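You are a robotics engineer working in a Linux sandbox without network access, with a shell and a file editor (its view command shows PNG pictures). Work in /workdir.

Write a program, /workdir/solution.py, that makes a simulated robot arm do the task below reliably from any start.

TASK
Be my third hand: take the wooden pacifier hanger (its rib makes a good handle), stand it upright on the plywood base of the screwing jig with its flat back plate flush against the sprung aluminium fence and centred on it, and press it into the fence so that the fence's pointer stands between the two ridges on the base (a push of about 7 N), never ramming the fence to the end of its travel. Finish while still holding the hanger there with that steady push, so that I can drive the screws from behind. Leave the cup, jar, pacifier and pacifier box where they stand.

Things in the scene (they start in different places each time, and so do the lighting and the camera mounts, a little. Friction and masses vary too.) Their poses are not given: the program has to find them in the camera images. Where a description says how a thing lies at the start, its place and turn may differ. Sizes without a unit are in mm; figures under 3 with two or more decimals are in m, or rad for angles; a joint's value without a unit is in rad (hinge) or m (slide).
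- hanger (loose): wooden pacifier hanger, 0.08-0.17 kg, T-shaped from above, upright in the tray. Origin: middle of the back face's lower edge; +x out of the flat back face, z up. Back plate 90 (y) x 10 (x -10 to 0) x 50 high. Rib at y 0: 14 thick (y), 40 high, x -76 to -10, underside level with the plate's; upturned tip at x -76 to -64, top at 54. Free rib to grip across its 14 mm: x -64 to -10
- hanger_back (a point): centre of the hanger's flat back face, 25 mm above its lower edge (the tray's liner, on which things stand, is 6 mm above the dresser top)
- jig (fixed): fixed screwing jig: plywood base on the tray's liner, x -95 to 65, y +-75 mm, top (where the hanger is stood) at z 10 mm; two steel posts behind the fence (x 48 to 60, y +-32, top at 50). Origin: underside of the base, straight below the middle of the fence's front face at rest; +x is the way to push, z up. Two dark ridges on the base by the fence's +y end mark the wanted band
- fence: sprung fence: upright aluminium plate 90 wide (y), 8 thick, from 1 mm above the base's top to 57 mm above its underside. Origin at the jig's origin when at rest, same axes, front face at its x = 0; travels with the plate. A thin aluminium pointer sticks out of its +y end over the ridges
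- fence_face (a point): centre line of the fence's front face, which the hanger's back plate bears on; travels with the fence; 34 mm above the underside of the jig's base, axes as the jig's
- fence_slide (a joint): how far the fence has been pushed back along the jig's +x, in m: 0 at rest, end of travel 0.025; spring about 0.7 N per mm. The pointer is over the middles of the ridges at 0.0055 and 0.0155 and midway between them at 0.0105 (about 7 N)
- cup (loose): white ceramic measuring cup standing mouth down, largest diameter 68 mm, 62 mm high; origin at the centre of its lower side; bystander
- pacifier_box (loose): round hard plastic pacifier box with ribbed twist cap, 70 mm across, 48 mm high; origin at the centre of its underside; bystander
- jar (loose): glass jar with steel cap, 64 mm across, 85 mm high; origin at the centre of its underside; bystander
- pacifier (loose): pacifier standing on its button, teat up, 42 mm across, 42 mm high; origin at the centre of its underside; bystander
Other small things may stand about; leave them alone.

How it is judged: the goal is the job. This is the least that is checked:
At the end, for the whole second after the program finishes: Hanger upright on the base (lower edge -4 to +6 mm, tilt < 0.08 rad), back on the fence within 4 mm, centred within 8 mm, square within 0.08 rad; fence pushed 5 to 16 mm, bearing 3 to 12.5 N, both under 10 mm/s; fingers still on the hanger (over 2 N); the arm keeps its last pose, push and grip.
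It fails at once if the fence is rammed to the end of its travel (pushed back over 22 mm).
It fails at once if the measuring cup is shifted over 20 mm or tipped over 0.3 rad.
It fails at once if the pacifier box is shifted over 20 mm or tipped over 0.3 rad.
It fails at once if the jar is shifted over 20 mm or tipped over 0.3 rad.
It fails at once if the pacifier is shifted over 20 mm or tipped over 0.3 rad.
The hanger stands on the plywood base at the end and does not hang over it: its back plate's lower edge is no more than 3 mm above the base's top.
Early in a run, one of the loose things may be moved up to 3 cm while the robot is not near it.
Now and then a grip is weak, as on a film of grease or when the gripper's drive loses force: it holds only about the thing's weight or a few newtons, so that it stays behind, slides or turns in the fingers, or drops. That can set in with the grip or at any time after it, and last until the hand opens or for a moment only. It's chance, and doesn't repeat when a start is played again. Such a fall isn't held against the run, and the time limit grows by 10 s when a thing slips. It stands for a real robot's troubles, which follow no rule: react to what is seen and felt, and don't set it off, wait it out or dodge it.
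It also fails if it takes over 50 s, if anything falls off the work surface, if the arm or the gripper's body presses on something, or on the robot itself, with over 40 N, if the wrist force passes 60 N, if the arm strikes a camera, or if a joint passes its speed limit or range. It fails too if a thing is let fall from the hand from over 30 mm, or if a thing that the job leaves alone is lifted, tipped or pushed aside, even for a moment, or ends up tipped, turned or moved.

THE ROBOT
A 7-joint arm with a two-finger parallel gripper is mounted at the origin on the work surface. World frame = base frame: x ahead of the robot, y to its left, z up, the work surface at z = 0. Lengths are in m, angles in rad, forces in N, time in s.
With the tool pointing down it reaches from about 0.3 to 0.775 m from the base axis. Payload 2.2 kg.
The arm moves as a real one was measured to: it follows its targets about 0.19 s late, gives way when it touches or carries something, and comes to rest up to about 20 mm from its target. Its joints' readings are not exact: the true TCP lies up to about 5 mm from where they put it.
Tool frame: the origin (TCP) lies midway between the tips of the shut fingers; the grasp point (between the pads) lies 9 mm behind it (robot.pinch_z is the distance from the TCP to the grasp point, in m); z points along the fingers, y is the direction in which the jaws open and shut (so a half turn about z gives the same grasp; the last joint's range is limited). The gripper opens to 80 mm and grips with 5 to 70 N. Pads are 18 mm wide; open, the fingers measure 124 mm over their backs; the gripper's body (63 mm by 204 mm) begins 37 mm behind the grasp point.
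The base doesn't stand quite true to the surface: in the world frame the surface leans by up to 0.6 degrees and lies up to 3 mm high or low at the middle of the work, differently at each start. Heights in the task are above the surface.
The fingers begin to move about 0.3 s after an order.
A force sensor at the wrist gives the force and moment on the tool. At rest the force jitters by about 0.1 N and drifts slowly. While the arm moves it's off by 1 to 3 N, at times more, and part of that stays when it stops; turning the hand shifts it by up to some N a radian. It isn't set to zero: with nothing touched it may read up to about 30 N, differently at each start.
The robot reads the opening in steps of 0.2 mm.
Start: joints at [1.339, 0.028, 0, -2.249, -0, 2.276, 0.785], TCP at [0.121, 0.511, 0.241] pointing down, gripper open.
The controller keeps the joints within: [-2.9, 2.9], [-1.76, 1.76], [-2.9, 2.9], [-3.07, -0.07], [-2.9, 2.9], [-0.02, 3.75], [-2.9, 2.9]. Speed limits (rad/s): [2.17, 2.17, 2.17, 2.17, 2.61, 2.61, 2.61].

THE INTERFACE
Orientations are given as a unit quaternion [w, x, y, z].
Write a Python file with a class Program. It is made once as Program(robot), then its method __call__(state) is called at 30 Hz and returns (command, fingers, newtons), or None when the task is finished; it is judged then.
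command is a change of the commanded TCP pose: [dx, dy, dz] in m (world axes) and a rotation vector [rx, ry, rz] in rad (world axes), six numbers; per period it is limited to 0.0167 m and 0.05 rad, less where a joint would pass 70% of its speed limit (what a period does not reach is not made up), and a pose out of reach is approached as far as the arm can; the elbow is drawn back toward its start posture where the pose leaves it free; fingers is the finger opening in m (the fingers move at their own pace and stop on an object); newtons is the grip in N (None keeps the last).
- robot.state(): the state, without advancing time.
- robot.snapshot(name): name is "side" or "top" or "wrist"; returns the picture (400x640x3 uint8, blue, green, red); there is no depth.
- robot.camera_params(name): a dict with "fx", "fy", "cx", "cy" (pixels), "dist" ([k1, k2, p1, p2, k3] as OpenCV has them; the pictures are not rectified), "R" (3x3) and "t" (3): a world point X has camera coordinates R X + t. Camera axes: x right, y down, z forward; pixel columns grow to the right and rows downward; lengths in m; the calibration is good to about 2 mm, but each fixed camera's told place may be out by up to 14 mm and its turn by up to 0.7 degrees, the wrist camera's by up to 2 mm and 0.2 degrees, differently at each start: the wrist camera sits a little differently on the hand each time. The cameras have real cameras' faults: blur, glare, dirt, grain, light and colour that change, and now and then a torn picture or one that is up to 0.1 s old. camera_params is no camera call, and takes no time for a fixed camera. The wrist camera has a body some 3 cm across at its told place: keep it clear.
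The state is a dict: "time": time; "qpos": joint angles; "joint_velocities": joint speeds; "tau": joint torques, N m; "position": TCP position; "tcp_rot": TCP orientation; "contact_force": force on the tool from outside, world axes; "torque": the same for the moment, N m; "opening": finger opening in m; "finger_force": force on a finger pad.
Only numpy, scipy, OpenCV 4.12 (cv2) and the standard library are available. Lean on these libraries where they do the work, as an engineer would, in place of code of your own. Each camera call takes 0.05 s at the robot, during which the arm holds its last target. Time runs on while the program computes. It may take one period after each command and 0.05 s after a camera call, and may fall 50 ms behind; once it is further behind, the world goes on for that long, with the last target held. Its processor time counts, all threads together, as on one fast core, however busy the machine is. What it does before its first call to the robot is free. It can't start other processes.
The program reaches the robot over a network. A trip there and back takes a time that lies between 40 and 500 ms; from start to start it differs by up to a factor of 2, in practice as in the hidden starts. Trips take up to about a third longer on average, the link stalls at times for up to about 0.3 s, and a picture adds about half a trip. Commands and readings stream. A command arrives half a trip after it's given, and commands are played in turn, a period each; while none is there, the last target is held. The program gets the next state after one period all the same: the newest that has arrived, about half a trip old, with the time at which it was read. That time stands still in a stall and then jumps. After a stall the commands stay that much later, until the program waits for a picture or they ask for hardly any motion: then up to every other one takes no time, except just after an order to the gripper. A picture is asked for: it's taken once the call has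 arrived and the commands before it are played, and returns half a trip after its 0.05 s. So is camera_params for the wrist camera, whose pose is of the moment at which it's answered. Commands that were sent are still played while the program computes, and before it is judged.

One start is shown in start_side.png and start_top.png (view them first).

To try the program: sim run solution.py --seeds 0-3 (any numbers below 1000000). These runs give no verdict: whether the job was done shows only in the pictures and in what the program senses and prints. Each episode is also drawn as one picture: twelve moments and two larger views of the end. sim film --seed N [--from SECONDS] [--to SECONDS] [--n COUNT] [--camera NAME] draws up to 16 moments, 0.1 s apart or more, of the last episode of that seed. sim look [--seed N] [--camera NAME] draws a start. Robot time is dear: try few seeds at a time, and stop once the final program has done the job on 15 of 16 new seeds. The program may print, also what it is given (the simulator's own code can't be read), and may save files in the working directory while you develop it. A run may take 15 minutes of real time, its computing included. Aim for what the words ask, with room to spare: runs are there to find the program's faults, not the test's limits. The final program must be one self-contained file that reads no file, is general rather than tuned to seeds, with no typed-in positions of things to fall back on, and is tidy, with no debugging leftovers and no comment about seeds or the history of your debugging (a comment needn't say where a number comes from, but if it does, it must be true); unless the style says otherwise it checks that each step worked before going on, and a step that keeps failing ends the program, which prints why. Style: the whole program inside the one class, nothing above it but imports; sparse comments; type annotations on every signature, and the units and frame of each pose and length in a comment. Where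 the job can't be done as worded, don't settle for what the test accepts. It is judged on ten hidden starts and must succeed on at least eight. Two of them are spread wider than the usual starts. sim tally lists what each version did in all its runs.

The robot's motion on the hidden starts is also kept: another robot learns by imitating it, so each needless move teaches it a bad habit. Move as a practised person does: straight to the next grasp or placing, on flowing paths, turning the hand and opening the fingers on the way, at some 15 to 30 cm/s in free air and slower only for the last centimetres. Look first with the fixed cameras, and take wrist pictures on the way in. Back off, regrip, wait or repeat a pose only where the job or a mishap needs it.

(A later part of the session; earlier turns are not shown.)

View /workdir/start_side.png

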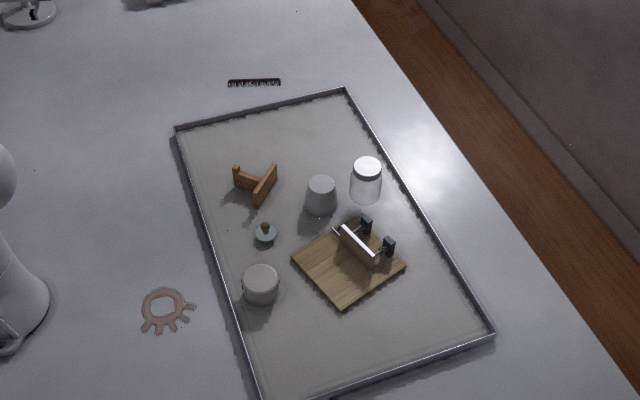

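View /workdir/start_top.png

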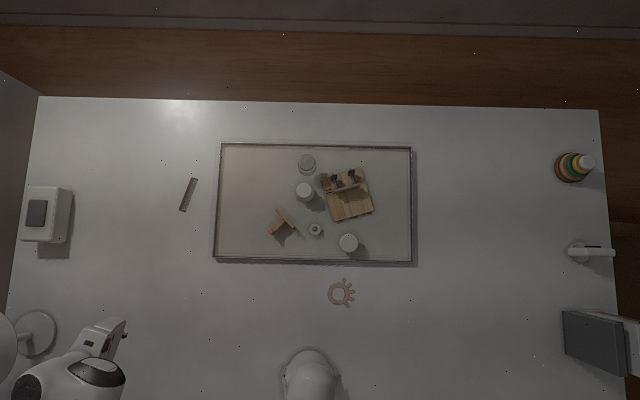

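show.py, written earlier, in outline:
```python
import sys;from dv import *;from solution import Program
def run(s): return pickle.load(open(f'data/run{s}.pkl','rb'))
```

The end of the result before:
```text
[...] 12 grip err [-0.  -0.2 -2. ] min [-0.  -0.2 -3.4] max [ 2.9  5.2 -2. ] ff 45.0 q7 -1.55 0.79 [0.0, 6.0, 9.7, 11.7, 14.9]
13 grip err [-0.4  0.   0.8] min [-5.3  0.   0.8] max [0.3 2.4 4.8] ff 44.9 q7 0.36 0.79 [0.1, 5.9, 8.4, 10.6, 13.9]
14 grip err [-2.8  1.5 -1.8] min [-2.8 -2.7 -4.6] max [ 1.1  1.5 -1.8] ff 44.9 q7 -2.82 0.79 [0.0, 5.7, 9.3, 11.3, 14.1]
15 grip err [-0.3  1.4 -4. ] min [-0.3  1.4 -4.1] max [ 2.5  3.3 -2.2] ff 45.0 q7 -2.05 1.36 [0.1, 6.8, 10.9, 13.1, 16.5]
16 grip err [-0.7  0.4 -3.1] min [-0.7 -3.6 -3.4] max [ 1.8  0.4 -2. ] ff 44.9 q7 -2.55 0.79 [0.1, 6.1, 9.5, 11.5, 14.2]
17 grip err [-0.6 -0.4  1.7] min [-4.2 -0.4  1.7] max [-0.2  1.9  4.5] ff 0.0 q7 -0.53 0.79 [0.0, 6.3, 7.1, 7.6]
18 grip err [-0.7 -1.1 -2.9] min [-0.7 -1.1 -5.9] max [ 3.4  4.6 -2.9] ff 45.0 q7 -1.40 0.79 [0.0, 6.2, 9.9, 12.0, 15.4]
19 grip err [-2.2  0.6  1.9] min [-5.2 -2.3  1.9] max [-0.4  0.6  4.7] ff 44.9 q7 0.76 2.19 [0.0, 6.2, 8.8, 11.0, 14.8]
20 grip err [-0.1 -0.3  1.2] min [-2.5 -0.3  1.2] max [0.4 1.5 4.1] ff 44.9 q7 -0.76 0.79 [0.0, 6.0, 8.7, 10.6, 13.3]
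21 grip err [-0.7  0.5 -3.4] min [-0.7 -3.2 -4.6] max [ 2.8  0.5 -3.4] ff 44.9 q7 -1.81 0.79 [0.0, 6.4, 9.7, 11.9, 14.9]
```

```bash
cd /workdir; python3 show.py log 17 5.9 8 1;python3 show.py log 8 11.6 15.8 3; python3 show.py 3 14 16 21 17; sim film --seed 17 --from 6 --to 7.6 --n 12
```

View /workdir/m.png

```text
5.91 _pick/_wait [520.7 -90.   24.4  54.6   0.   -0. ] [-0.4  0.   2.1  0.8 -0.1  0.1] e [-2.2  0.6  0.1] F [0.3 0.4 0.4] 39.9 0.0
5.92 _pick/_wait [520.7 -90.   24.4  54.6   0.   -0. ] [-0.3 -0.   2.1  0.8 -0.1  0.1] e [-2.2  0.6  0.2] F [0.2 0.1 0.4] 39.9 0.0
5.92 _pick/_wait [520.7 -90.   24.4  54.6   0.   -0. ] [-0.3 -0.   2.1  0.8 -0.1  0.1] e [-2.2  0.6  0.2] F [0.2 0.1 0.4] 39.9 0.0
5.92 _pick/_wait [520.7 -90.   24.4  54.6   0.   -0. ] [-0.3 -0.   2.1  0.8 -0.1  0.1] e [-2.2  0.6  0.2] F [0.2 0.1 0.4] 39.9 0.0
5.92 _pick/_wait [520.7 -90.   24.4  54.6   0.   -0. ] [-0.3 -0.   2.1  0.8 -0.1  0.1] e [-2.2  0.6  0.2] F [0.2 0.1 0.4] 39.9 0.0
5.92 _pick/_wait [520.7 -90.   24.4  54.6   0.   -0. ] [-0.3 -0.   2.1  0.8 -0.1  0.1] e [-2.2  0.6  0.2] F [0.2 0.1 0.4] 39.9 0.0
6.10 _pick/_wait [520.7 -90.   24.4  54.6   0.   -0. ] [-0.  -0.5  1.8  0.4 -0.4  0.1] e [-2.2  0.5  0.4] F [0.  0.5 0.3] 33.0 0.0
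6.13 _pick/_wait [520.7 -90.   24.4  54.6   0.   -0. ] [-0.  -0.6  1.8  0.4 -0.4  0.1] e [-2.2  0.5  0.5] F [-0.   0.3  0.5] 29.9 0.0
6.17 _pick/_wait [520.7 -90.   24.4  54.6   0.   -0. ] [-0.  -0.7  1.8  0.3 -0.4  0.1] e [-2.2  0.4  0.6] F [-0.1  0.3  0.3] 26.8 0.0
6.21 _pick/_wait [520.7 -90.   24.4  54.6   0.   -0. ] [-0.  -0.7  1.7  0.2 -0.5  0.1] e [-2.2  0.3  0.7] F [0.1 0.2 0.6] 22.7 0.0
6.24 _pick/_wait [520.7 -90.   24.4  54.6   0.   -0. ] [-0.  -0.7  1.7  0.2 -0.5  0.1] e [-2.2  0.3  0.8] F [0.1 0.1 0.4] 19.4 0.0
6.27 _pick/_wait [520.7 -90.   24.4  54.6   0.   -0. ] [-0.  -0.7  1.7  0.1 -0.5  0.1] e [-2.2  0.3  0.9] F [0.1 0.1 0.4] 16.7 0.0
6.31 _carry/_play [520.7 -90.   24.4  54.6   0.   -0. ] [ 0.1 -0.6  1.7  0.  -0.5  0.1] e [-2.2  0.2  1. ] F [-0.1  0.   0.5] 13.9 45.0
6.34 _carry/_play [520.7 -90.   24.7  54.6   0.   -0. ] [ 0.3 -0.5  1.4 -0.  -0.5  0.1] e [-2.1  0.2  1.1] F [0.1 0.2 0.8] 13.9 45.0
6.38 _carry/_play [520.7 -90.   25.4  54.6   0.   -0. ] [ 0.3 -0.4  0.7 -0.1 -0.5  0.1] e [-2.1  0.2  1.1] F [-0.1  0.1  1. ] 13.9 45.0
6.41 _carry/_play [520.7 -90.   26.6  54.6   0.   -0. ] [ 0.4 -0.3 -0.6 -0.1 -0.6  0.1] e [-2.1  0.2  1.2] F [-0.2 -0.1  1.4] 13.9 45.0
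6.44 _carry/_play [520.7 -90.   28.6  54.6   0.   -0. ] [ 0.5 -0.3 -2.6 -0.2 -0.5  0.1] e [-2.1  0.2  1.3] F [-0.2  0.   1.6] 13.9 45.0
6.47 _carry/_play [520.7 -90.   31.5  54.6   0.   -0. ] [ 0.6 -0.3 -5.4 -0.2 -0.5  0.1] e [-2.   0.2  1.4] F [-0.2  0.   1.5] 13.9 45.0
6.51 _carry/_play [520.7 -90.   35.2  54.6   0.   -0. ] [ 0.7 -0.3 -9.2 -0.2 -0.5  0.1] e [-2.   0.2  1.5] F [-0.1 -0.1  1. ] 13.9 19.0
6.54 _carry/_play [520.7 -90.   39.9  54.6   0.   -0. ] [  0.7  -0.3 -13.9  -0.2  -0.5   0. ] e [-1.9  0.2  1.6] F [-0.2  0.   1. ] 13.9 9.7
6.58 _carry/_play [520.7 -90.   45.5  54.6   0.   -0. ] [  0.7  -0.3 -19.5  -0.2  -0.4   0. ] e [-1.9  0.1  1.6] F [-0.1 -0.1  0.8] 13.9 8.3
6.61 _carry/_play [520.7 -90.   51.8  54.6   0.   -0. ] [  0.8  -0.3 -25.9  -0.2  -0.4   0. ] e [-1.8  0.1  1.7] F [-0.1  0.1  0.9] 13.9 7.9
6.64 _carry/_play [520.7 -90.   58.9  54.6   0.   -0. ] [  0.8  -0.2 -32.9  -0.2  -0.3  -0. ] e [-1.8  0.1  1.6] F [-0.  -0.1  1.1] 13.9 7.9
6.67 _carry/_play [520.7 -90.   66.4  54.6   0.   -0. ] [  0.8  -0.2 -40.5  -0.2  -0.3  -0. ] e [-1.8  0.1  1.6] F [-0.  -0.2  0.9] 13.9 7.9
6.71 _carry/_play [520.7 -90.   74.3  54.6   0.   -0. ] [  0.8  -0.2 -48.4  -0.2  -0.2  -0. ] e [-1.8  0.1  1.6] F [-0.2 -0.3  0.7] 13.9 7.9
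6.72 _carry/_play [520.7 -90.   82.2  54.6   0.   -0. ] [  0.8  -0.2 -56.4  -0.2  -0.2  -0. ] e [-1.7  0.1  1.6] F [-0.3 -0.1  0.8] 13.9 7.9
6.77 _carry/_play [520.7 -90.   90.1  54.6   0.   -0. ] [  0.8  -0.2 -64.2  -0.1  -0.1  -0. ] e [-1.7  0.1  1.5] F [-0.3 -0.2  0.3] 13.9 7.9
6.81 _carry/_play [520.7 -90.   97.6  54.6   0.   -0. ] [  0.8  -0.2 -71.8  -0.1  -0.1  -0.1] e [-1.7  0.1  1.5] F [-0.1 -0.   0.8] 13.9 7.9
6.84 _carry/_play [520.7 -90.  104.7  54.6   0.   -0. ] [  0.8  -0.2 -78.8  -0.1   0.   -0.1] e [-1.7  0.1  1.5] F [ 0.  -0.  -0.2] 13.9 7.9
6.88 _carry/_play [520.7 -90.  111.   54.6   0.   -0. ] [  0.9  -0.3 -85.   -0.    0.1  -0.1] e [-1.7  0.1  1.5] F [ 0.2 -0.1 -1.3] 13.9 7.9
6.91 _carry/_play [520.7 -89.9 116.6  54.6   0.   -0. ] [  0.8  -0.3 -90.2   0.    0.2  -0.1] e [-1.7  0.1  1.4] F [ 0.4 -0.3 -1.8] 13.9 7.9
6.93 _carry/_play [520.8 -89.7 121.3  54.5   0.   -0. ] [  0.8  -0.4 -94.2   0.1   0.2  -0.1] e [-1.7  0.1  1.4] F [ 0.7 -0.3 -2. ] 13.9 7.9
6.97 _carry/_play [520.9 -89.3 125.   54.4   0.   -0. ] [  0.8  -0.6 -95.7   0.2   0.3  -0. ] e [-1.7  0.1  1.4] F [ 0.8 -0.1 -2.9] 13.9 7.9
7.01 _carry/_play [521.2 -88.3 127.9  54.2   0.   -0. ] [  1.   -1.2 -95.8   0.5   0.4   0.1] e [-1.6  0.1  1.4] F [ 0.  -0.3 -2.8] 13.9 7.9
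7.04 _carry/_play [521.6 -86.9 129.9  53.9   0.   -0. ] [  1.1  -2.2 -93.9   0.8   0.4   0.1] e [-1.6  0.1  1.4] F [-0.4  0.2 -2.3] 13.9 7.9
7.08 _carry/_play [522.1 -84.7 131.1  53.4   0.   -0. ] [  1.4  -3.9 -90.1   1.3   0.4   0.2] e [-1.6  0.1  1.4] F [-1.   1.1 -2.2] 13.9 7.8
7.11 _carry/_play [522.9 -81.8 131.8  52.8   0.   -0. ] [  1.5  -6.3 -84.7   1.9   0.4   0.3] e [-1.6  0.1  1.4] F [-0.6  0.9 -2.2] 12.7 0.0
7.14 _recover/_wait [522.9 -81.8 131.8  52.8   0.   -0. ] [  2.7  -5.9 -77.7   2.    0.3   0.3] e [-1.5  0.2  1.4] F [-1.  1. -2.] 6.5 0.0
7.17 _recover/_wait [522.9 -81.8 131.8  52.8   0.   -0. ] [  3.5  -5.6 -71.8   2.    0.3   0.3] e [-1.5  0.2  1.4] F [-0.2  0.2 -0.3] 3.8 0.0
7.20 _recover/_wait [522.9 -81.8 131.8  52.8   0.   -0. ] [  4.7  -5.4 -63.5   2.    0.2   0.3] e [-1.4  0.2  1.3] F [-0.8 -0.4  0.3] 1.9 0.0
7.23 _recover/_wait [522.9 -81.8 131.8  52.8   0.   -0. ] [  5.8  -5.2 -55.    2.    0.1   0.3] e [-1.3  0.3  1.3] F [-0.3  0.7  1.6] 1.0 0.0
7.28 _recover/_wait [522.9 -81.8 131.8  52.8   0.   -0. ] [  7.   -5.1 -44.2   2.   -0.1   0.2] e [-1.2  0.4  1.2] F [-0.3  0.8  0.4] 0.5 0.0
7.30 _recover/_wait [522.9 -81.8 131.8  52.8   0.   -0. ] [  7.5  -5.  -37.9   1.9  -0.1   0.2] e [-1.2  0.5  1.2] F [0.5 1.1 1.3] 0.5 0.0
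7.33 _recover/_wait [522.9 -81.8 131.8  52.8   0.   -0. ] [  8.1  -4.8 -30.1   1.9  -0.3   0.2] e [-1.1  0.5  1.1] F [1.2 0.6 0.4] 0.5 0.0
7.38 _recover/_wait [522.9 -81.8 131.8  52.8   0.   -0. ] [  8.5  -4.6 -21.3   1.7  -0.4   0.1] e [-0.9  0.6  0.9] F [ 0.9 -0.1  1.5] 0.5 0.0
7.41 _recover/_wait [522.9 -81.8 131.8  52.8   0.   -0. ] [  8.5  -4.2 -15.4   1.5  -0.5   0.1] e [-0.8  0.6  0.8] F [0.8 0.6 1.8] 0.5 0.0
7.43 _recover/_wait [522.9 -81.8 131.8  52.8   0.   -0. ] [  8.4  -3.8 -11.7   1.3  -0.6   0.1] e [-0.7  0.6  0.7] F [0.8 0.8 1.3] 0.5 0.0
7.47 _recover/_wait [522.9 -81.8 131.8  52.8   0.   -0. ] [ 8.2 -3.3 -7.7  0.9 -0.7  0. ] e [-0.5  0.6  0.6] F [0.3 0.7 1. ] 0.5 0.0
7.51 _recover/_wait [522.9 -81.8 131.8  52.8   0.   -0. ] [ 7.8 -2.8 -4.2  0.6 -0.7 -0. ] e [-0.2  0.5  0.5] F [0.7 0.9 1.2] 0.5 0.0
7.54 _recover/_wait [522.9 -81.8 131.8  52.8   0.   -0. ] [ 7.3 -2.4 -2.6  0.4 -0.7 -0. ] e [0.1 0.4 0.4] F [0.4 0.8 0.9] 0.5 0.0
7.58 _recover/_wait [522.9 -81.8 131.8  52.8   0.   -0. ] [ 6.8 -2.1 -1.9  0.3 -0.7 -0. ] e [0.5 0.3 0.3] F [0.2 0.1 1. ] 0.5 0.0
7.61 _recover/_wait [522.9 -81.8 131.8  52.8   0.   -0. ] [ 6.1 -1.8 -1.8  0.2 -0.7 -0. ] e [0.7 0.2 0.3] F [-0.1  0.   1. ] 0.5 0.0
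7.64  [522.9 -81.8 131.8  52.8   0.   -0. ] [ 1.1  0.7 -5.8  0.  -0.2  0.4] e [0.7 0.2 0.3] F [0.5 0.4 0.9] 0.5 0.0
11.62 _carry/_set_down/_play [530.9 164.   33.3  12.5  -1.1  -0.5] [-1.2 -0.1 41.3  0.1 -0.7 -0.2] e [-3.3  1.  -6.8] F [ 0.2  1.8 -1.3] 13.9 44.9
11.72 _carry/_set_down/_play [530.9 164.   31.1  12.5  -1.1  -0.5] [-1.8 -1.3 30.4  0.  -0.6 -0.4] e [-3.3  0.9 -6.3] F [-0.1  1.6 -1.2] 13.9 44.9
11.82 _carry/_set_down/_play [530.9 164.   29.   12.5  -1.1  -0.5] [-2.1 -1.9 22.   0.  -0.5 -0.4] e [-3.4  0.8 -5.8] F [-0.6  0.6 -1.3] 13.9 44.9
11.93 _carry/_set_down/_play [530.9 164.   26.8  12.5  -1.1  -0.5] [-1.8 -2.  16.   0.  -0.3 -0.5] e [-3.6  0.6 -5.3] F [-0.2  1.3 -1.7] 13.9 44.9
12.03 _carry/_set_down/_play [530.9 164.   24.7  12.5  -1.1  -0.5] [-1.  -1.7 14.6  0.1 -0.3 -0.5] e [-3.7  0.4 -4.7] F [-0.4  1.2 -1.5] 13.9 44.9
12.12 _carry/_set_down/_play [530.9 164.   22.5  12.5  -1.1  -0.5] [-0.3 -1.3 15.4  0.  -0.3 -0.4] e [-3.7  0.3 -4.1] F [-0.6  1.8 -1.1] 13.9 44.9
12.22 _carry/_set_down/_play [530.9 164.   20.4  12.5  -1.1  -0.5] [ 0.2 -1.  16.2  0.  -0.3 -0.4] e [-3.7  0.2 -3.4] F [-0.2  1.6 -1.2] 13.9 44.9
12.32 _carry/_set_down/_play [530.9 164.   18.3  12.5  -1.1  -0.5] [ 0.3 -0.9 16.6  0.  -0.3 -0.3] e [-3.6  0.1 -2.7] F [-0.5  2.  -0.9] 13.9 44.9
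12.42 _carry/_set_down/_play [530.9 164.   16.1  12.5  -1.1  -0.5] [ 0.3 -0.8 16.5 -0.  -0.3 -0.3] e [-3.6  0.1 -2.1] F [-0.2  0.8 -1. ] 13.9 44.9
12.52 _carry/_set_down/_play [530.9 164.   14.   12.5  -1.1  -0.5] [ 0.5 -0.6 16.2 -0.  -0.3 -0.2] e [-3.6  0.  -1.5] F [-2.6  0.3  7.5] 13.9 44.9
12.62 _press [531.  164.   14.   12.5  -1.1  -0.5] [ 0.9 -0.4 16.5 -0.  -0.4 -0.2] e [-3.4 -0.  -1.7] F [-1.3  0.9  3.3] 13.9 44.9
12.71 _press [531.8 164.2  14.   12.5  -1.1  -0.5] [ 0.2 -0.6 16.3 -0.  -0.4 -0.1] e [-3.3 -0.  -2.1] F [-1.7  0.8  5.5] 13.9 44.9
12.82 _press [533.8 164.6  14.   12.5  -1.1  -0.5] [-1.8 -1.  16.2 -0.  -0.4 -0.1] e [-3.1 -0.1 -2.5] F [-1.9  0.7  7.3] 13.9 44.9
12.93 _press [537.  165.3  14.   12.5  -1.1  -0.5] [-4.9 -1.7 16.1 -0.  -0.3 -0. ] e [-2.9 -0.2 -3. ] F [-2.4  0.7  9.1] 13.9 44.9
13.03 _press [540.9 166.1  14.   12.5  -1.1  -0.5] [-8.8 -2.5 16.1  0.  -0.3  0. ] e [-3.  -0.3 -3.4] F [-2.6  0.4  9.3] 13.9 44.9
13.12 _press [544.8 167.   14.   12.5  -1.1  -0.5] [-12.7  -3.4  16.    0.1  -0.3   0. ] e [-5.  -0.8 -3.9] F [-2.7  0.5  9.6] 13.9 44.9
13.22 _press [547.9 167.6  14.   12.5  -1.1  -0.5] [-15.8  -4.   16.    0.1  -0.3   0. ] e [-7.1 -1.3 -4.3] F [-2.9  0.6  9.8] 13.9 44.9
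13.32 _press [549.9 168.1  14.   12.5  -1.1  -0.5] [-17.6  -4.4  16.    0.1  -0.3   0. ] e [-9.1 -1.8 -4.8] F [-3.6  0.7 10.1] 13.9 44.9
13.42 _press [550.8 168.3  14.   12.5  -1.1  -0.5] [-17.1  -4.   16.1   0.2  -0.4   0. ] e [-11.2  -2.3  -5.2] F [-3.9  0.4  9.6] 13.9 44.9
13.53 _press [550.9 168.3  14.   12.5  -1.1  -0.5] [-13.8  -3.   16.2   0.3  -0.5   0.1] e [-13.2  -2.7  -5.7] F [-2.9 -0.5  8.8] 13.9 44.9
13.61 _press [550.9 168.3  14.   12.5  -1.1  -0.5] [-10.3  -2.   16.    0.3  -0.4   0.1] e [-15.2  -3.1  -6.1] F [-4.7  0.5 10.1] 13.9 44.9
13.72 _press [550.9 168.3  14.   12.5  -1.1  -0.5] [-7.2 -1.4 16.   0.3 -0.   0.1] e [-16.6  -3.4  -6.6] F [-7.7  0.3  9.8] 13.9 44.9
13.82 _press [550.9 168.3  14.   12.5  -1.1  -0.5] [-5.1 -0.9 15.9  0.3  0.3  0.1] e [-17.   -3.5  -7. ] F [-8.3  0.2 10.1] 13.9 44.9
13.93 _press [550.9 168.3  14.   12.5  -1.1  -0.5] [-3.8 -0.7 15.9  0.3  0.4  0. ] e [-17.4  -3.5  -7.5] F [-9.2 -0.1 10.2] 13.9 45.0
14.03 _press [550.9 168.3  14.   12.5  -1.1  -0.5] [-2.7 -0.5 15.9  0.3  0.5  0. ] e [-17.8  -3.6  -7.9] F [-9.7 -0.1 10.2] 13.9 45.0
14.12 _press [550.9 168.3  14.   12.5  -1.1  -0.5] [-1.7 -0.3 15.9  0.4  0.6  0. ] e [-18.1  -3.7  -8.4] F [-10.4  -0.4   9.8] 13.9 45.0
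14.22 _press/_wait [550.9 168.3  14.   12.5  -1.1  -0.5] [-0.9 -0.1 16.   0.4  0.7  0.1] e [-18.2  -3.7  -8.7] F [-10.3  -0.7   9.3] 13.9 45.0
14.32 _press/_wait [550.9 168.3  14.   12.5  -1.1  -0.5] [ 0.1  0.1 16.   0.4  0.8  0.1] e [-18.2  -3.7  -8.7] F [-10.3  -0.6   9.1] 13.9 45.0
14.75 _press/_wait [550.9 168.3  14.   12.5  -1.1  -0.5] [ 0.1  0.1 16.   0.4  0.8  0.1] e [-18.2  -3.7  -8.7] F [-10.5  -0.6   7.7] 13.9 45.0
14.92 _press/_wait [550.9 168.3  14.   12.5  -1.1  -0.5] [ 0.1  0.1 16.   0.4  0.8  0.1] e [-18.2  -3.7  -8.7] F [-10.5  -0.7   7.7] 13.9 45.0
15.02 _press/_wait [550.9 168.3  14.   12.5  -1.1  -0.5] [ 0.   0.  16.   0.4  0.8  0.1] e [-18.2  -3.7  -8.7] F [-10.6  -0.7   7.7] 13.9 45.0
15.12 _press/_wait [550.9 168.3  14.   12.5  -1.1  -0.5] [ 0.1  0.  16.   0.4  0.8  0.1] e [-18.2  -3.7  -8.7] F [-10.6  -0.7   7.8] 13.9 45.0
15.22 _press/_wait [550.9 168.3  14.   12.5  -1.1  -0.5] [ 0.1  0.1 16.   0.4  0.8  0.1] e [-18.2  -3.7  -8.7] F [-10.5  -0.5   7.6] 13.9 45.0
15.32 _press/_wait [550.9 168.3  14.   12.5  -1.1  -0.5] [ 0.1  0.1 16.   0.4  0.8  0.1] e [-18.2  -3.7  -8.7] F [-10.7  -0.7   8. ] 13.9 45.0
15.40 _press/_wait [550.9 168.3  14.   12.5  -1.1  -0.5] [ 0.1  0.1 16.   0.4  0.8  0.1] e [-18.2  -3.7  -8.7] F [-10.8  -0.7   8. ] 13.9 45.0
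15.52 _press/_wait [550.9 168.3  14.   12.5  -1.1  -0.5] [ 0.1  0.1 16.   0.4  0.8  0.1] e [-18.2  -3.7  -8.7] F [-10.6  -0.7   7.8] 13.9 45.0
15.62 _press/_wait [550.9 168.3  14.   12.5  -1.1  -0.5] [ 0.1  0.1 16.   0.4  0.8  0.1] e [-18.2  -3.7  -8.7] F [-10.6  -0.7   8. ] 13.9 45.0
15.72  [550.9 168.3  14.   12.5  -1.1  -0.5] [ 0.1  0.1 16.   0.4  0.8  0.1] e [-18.2  -3.7  -8.7] F [-10.6  -0.7   7.9] 13.9 45.0
14 3.7 3 0.80 [ 612.6  135.4    2.9 -126.4   -0.1    0.3] d [ 3.  -0.4 -3.1  0.7 -0.1  0.3]
   jar [633.6  54.1  87.9] 0.24 [10.  44.  -3.1]
14 9.5 3 0.86 [ 580.2 -141.4   88.    14.3    1.1    1. ] d [-0.1 -0.1  0.3 -0.1 -0.1  0.2]
14 9.5 4 0.64 [ 608.1 -148.9    5.1   14.9   -0.1   -0. ] d [-0.4  1.4  2.2  0.2 -0.1 -0. ]
14 13.1 4 0.89 [ 617.  -146.8   15.9   15.    -0.1    0.1] d [-0.3 -0.2  0.6 -0.1 -0.6 -0.1]
14 13.1 3 0.94 [ 606.9 -148.6    4.    14.8   -0.1    0. ] d [-1.1  0.7 -1.1 -0.1 -0.   0. ]
16 4.1 3 0.83 [ 569.7   34.7    6.2 -122.3   -0.1    0.2] d [-0.5 -1.1  0.2  0.3 -0.1  0.2]
   jar [539.1  24.   91.2] 0.24 [24.  32.   0.2]
16 9.8 3 0.83 [ 655.3 -225.3   96.3   -6.5    0.7    0.8] d [-0.7  0.5 -0.2  0.  -0.2  0.5]
16 9.8 4 0.70 [ 676.6 -226.3    8.2   -5.8   -0.1   -0. ] d [ 2.5  1.6  2.   0.6 -0.1 -0. ]
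16 13.2 4 0.91 [ 687.1 -228.8   17.2   -5.2    0.3   -1. ] d [ 0.6  0.   0.6  0.3 -0.8 -0.4]
16 13.2 3 1.00 [ 675.2 -225.6    7.8   -5.7   -0.1   -0. ] d [-1.5  0.5 -0.4  0.  -0.   0. ]
21 4.3 3 0.79 [ 593.5 -212.9    5.1 -148.9   -0.1    0.2] d [-0.4 -0.9 -0.9  0.1 -0.1  0.2]
   jar [551.6 -23.9  90.1] 0.78 [-2.  -4.  -0.9]
21 9.9 3 0.90 [547.1 126.6  86.6 -17.    1.7   0.1] d [-0.2  0.4  0.8  0.5  0.2  0.2]
21 9.9 4 0.74 [572.2 117.9   5.2 -15.9   0.   -0. ] d [ 1.3  1.1  0.1  1.1  0.  -0. ]
21 13.9 4 0.82 [581.1 114.4  10.2 -15.3   0.9  -0.8] d [-0.9 -0.2  0.8  0.1  0.2 -0.1]
21 13.9 3 1.00 [569.6 118.3   5.1 -15.9   0.   -0. ] d [-2.6 -0.4 -0.1  0.1  0.  -0. ]
17 4.3 3 0.94 [536.9 -67.1   2.2  54.6   0.3  -0.2] d [-0.2  1.  -3.8  1.2  0.3 -0.2]
   jar [719.3 -78.3  87.2] 0.35 [ 26.  -36.   -3.8]
picture: /workdir/pics/part_0_17.png
```

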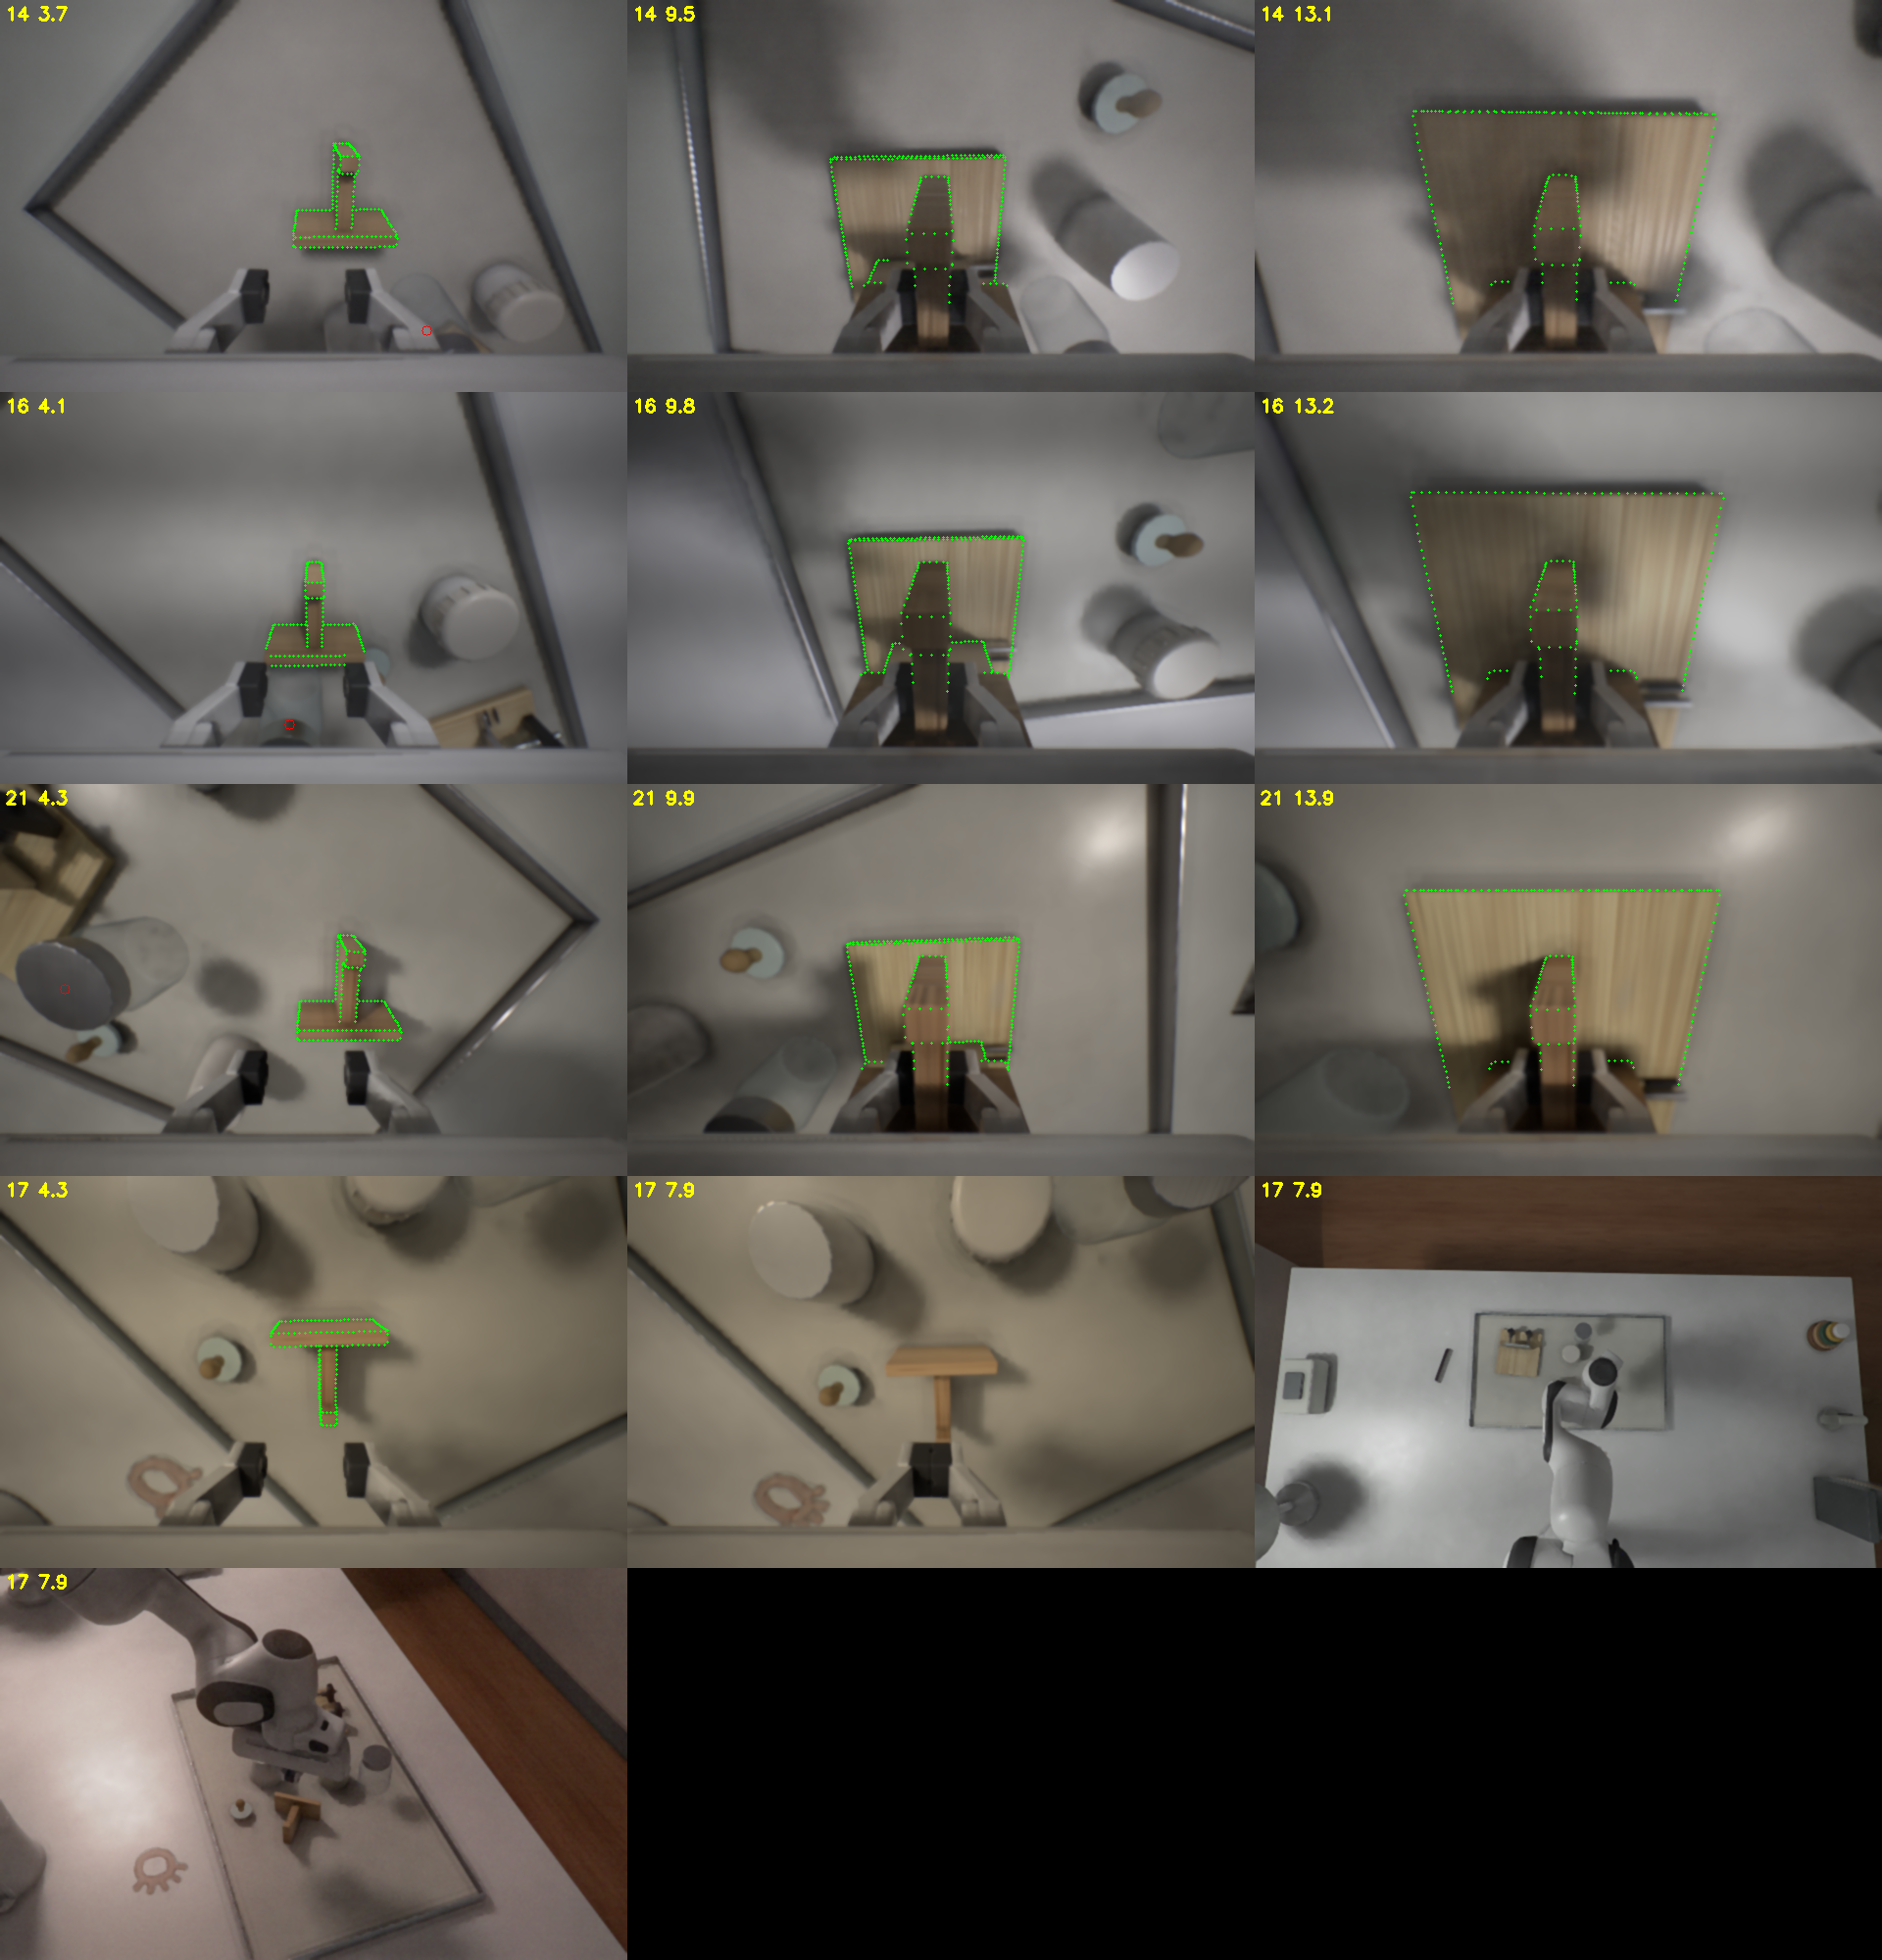

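```bash
cd /workdir; cat > t4.py <<'E'
from show import *
I=[]
for s in (3,7,9,12,16,21):
  L,V=run(s)
  for r in V[-2:]:
    v=P._view(r['pic'],r['lens'],r['pose']);J=[f for f in r['fits'] if f[0][0,0,0]<-.09][-1][2]
    g=np.mgrid[0.03:-.015:-.00015,.085:.04:-.00015].transpose(1,2,0);g=np.dstack([g,0*g[...,0]+.012])
    im=cv2.remap(v['colour'],P._project(v,P._apply(J,g)),None,cv2.INTER_CUBIC);im=np.clip(im*110/im.mean(),0,255).astype('u1')
    for x in (0,.0055,.0155): k=int((.03-x)/.00015);im[k,::4]=(0,255,0)
    for y in (.045,.055,.065,.075): k=int((.085-y)/.00015);im[::4,k]=(255,0,0)
    e=P._apply(np.linalg.inv(J),v['pose'][:3,3])*1e3
    cv2.putText(im,f'{s} {e.round()}',(3,15),0,.5,(0,255,255));I.append(im[:300,:300])
cv2.imwrite('m.png',tile(I[::2]+I[1::2],6))
E
python3 t4.py
```

View /workdir/m.png

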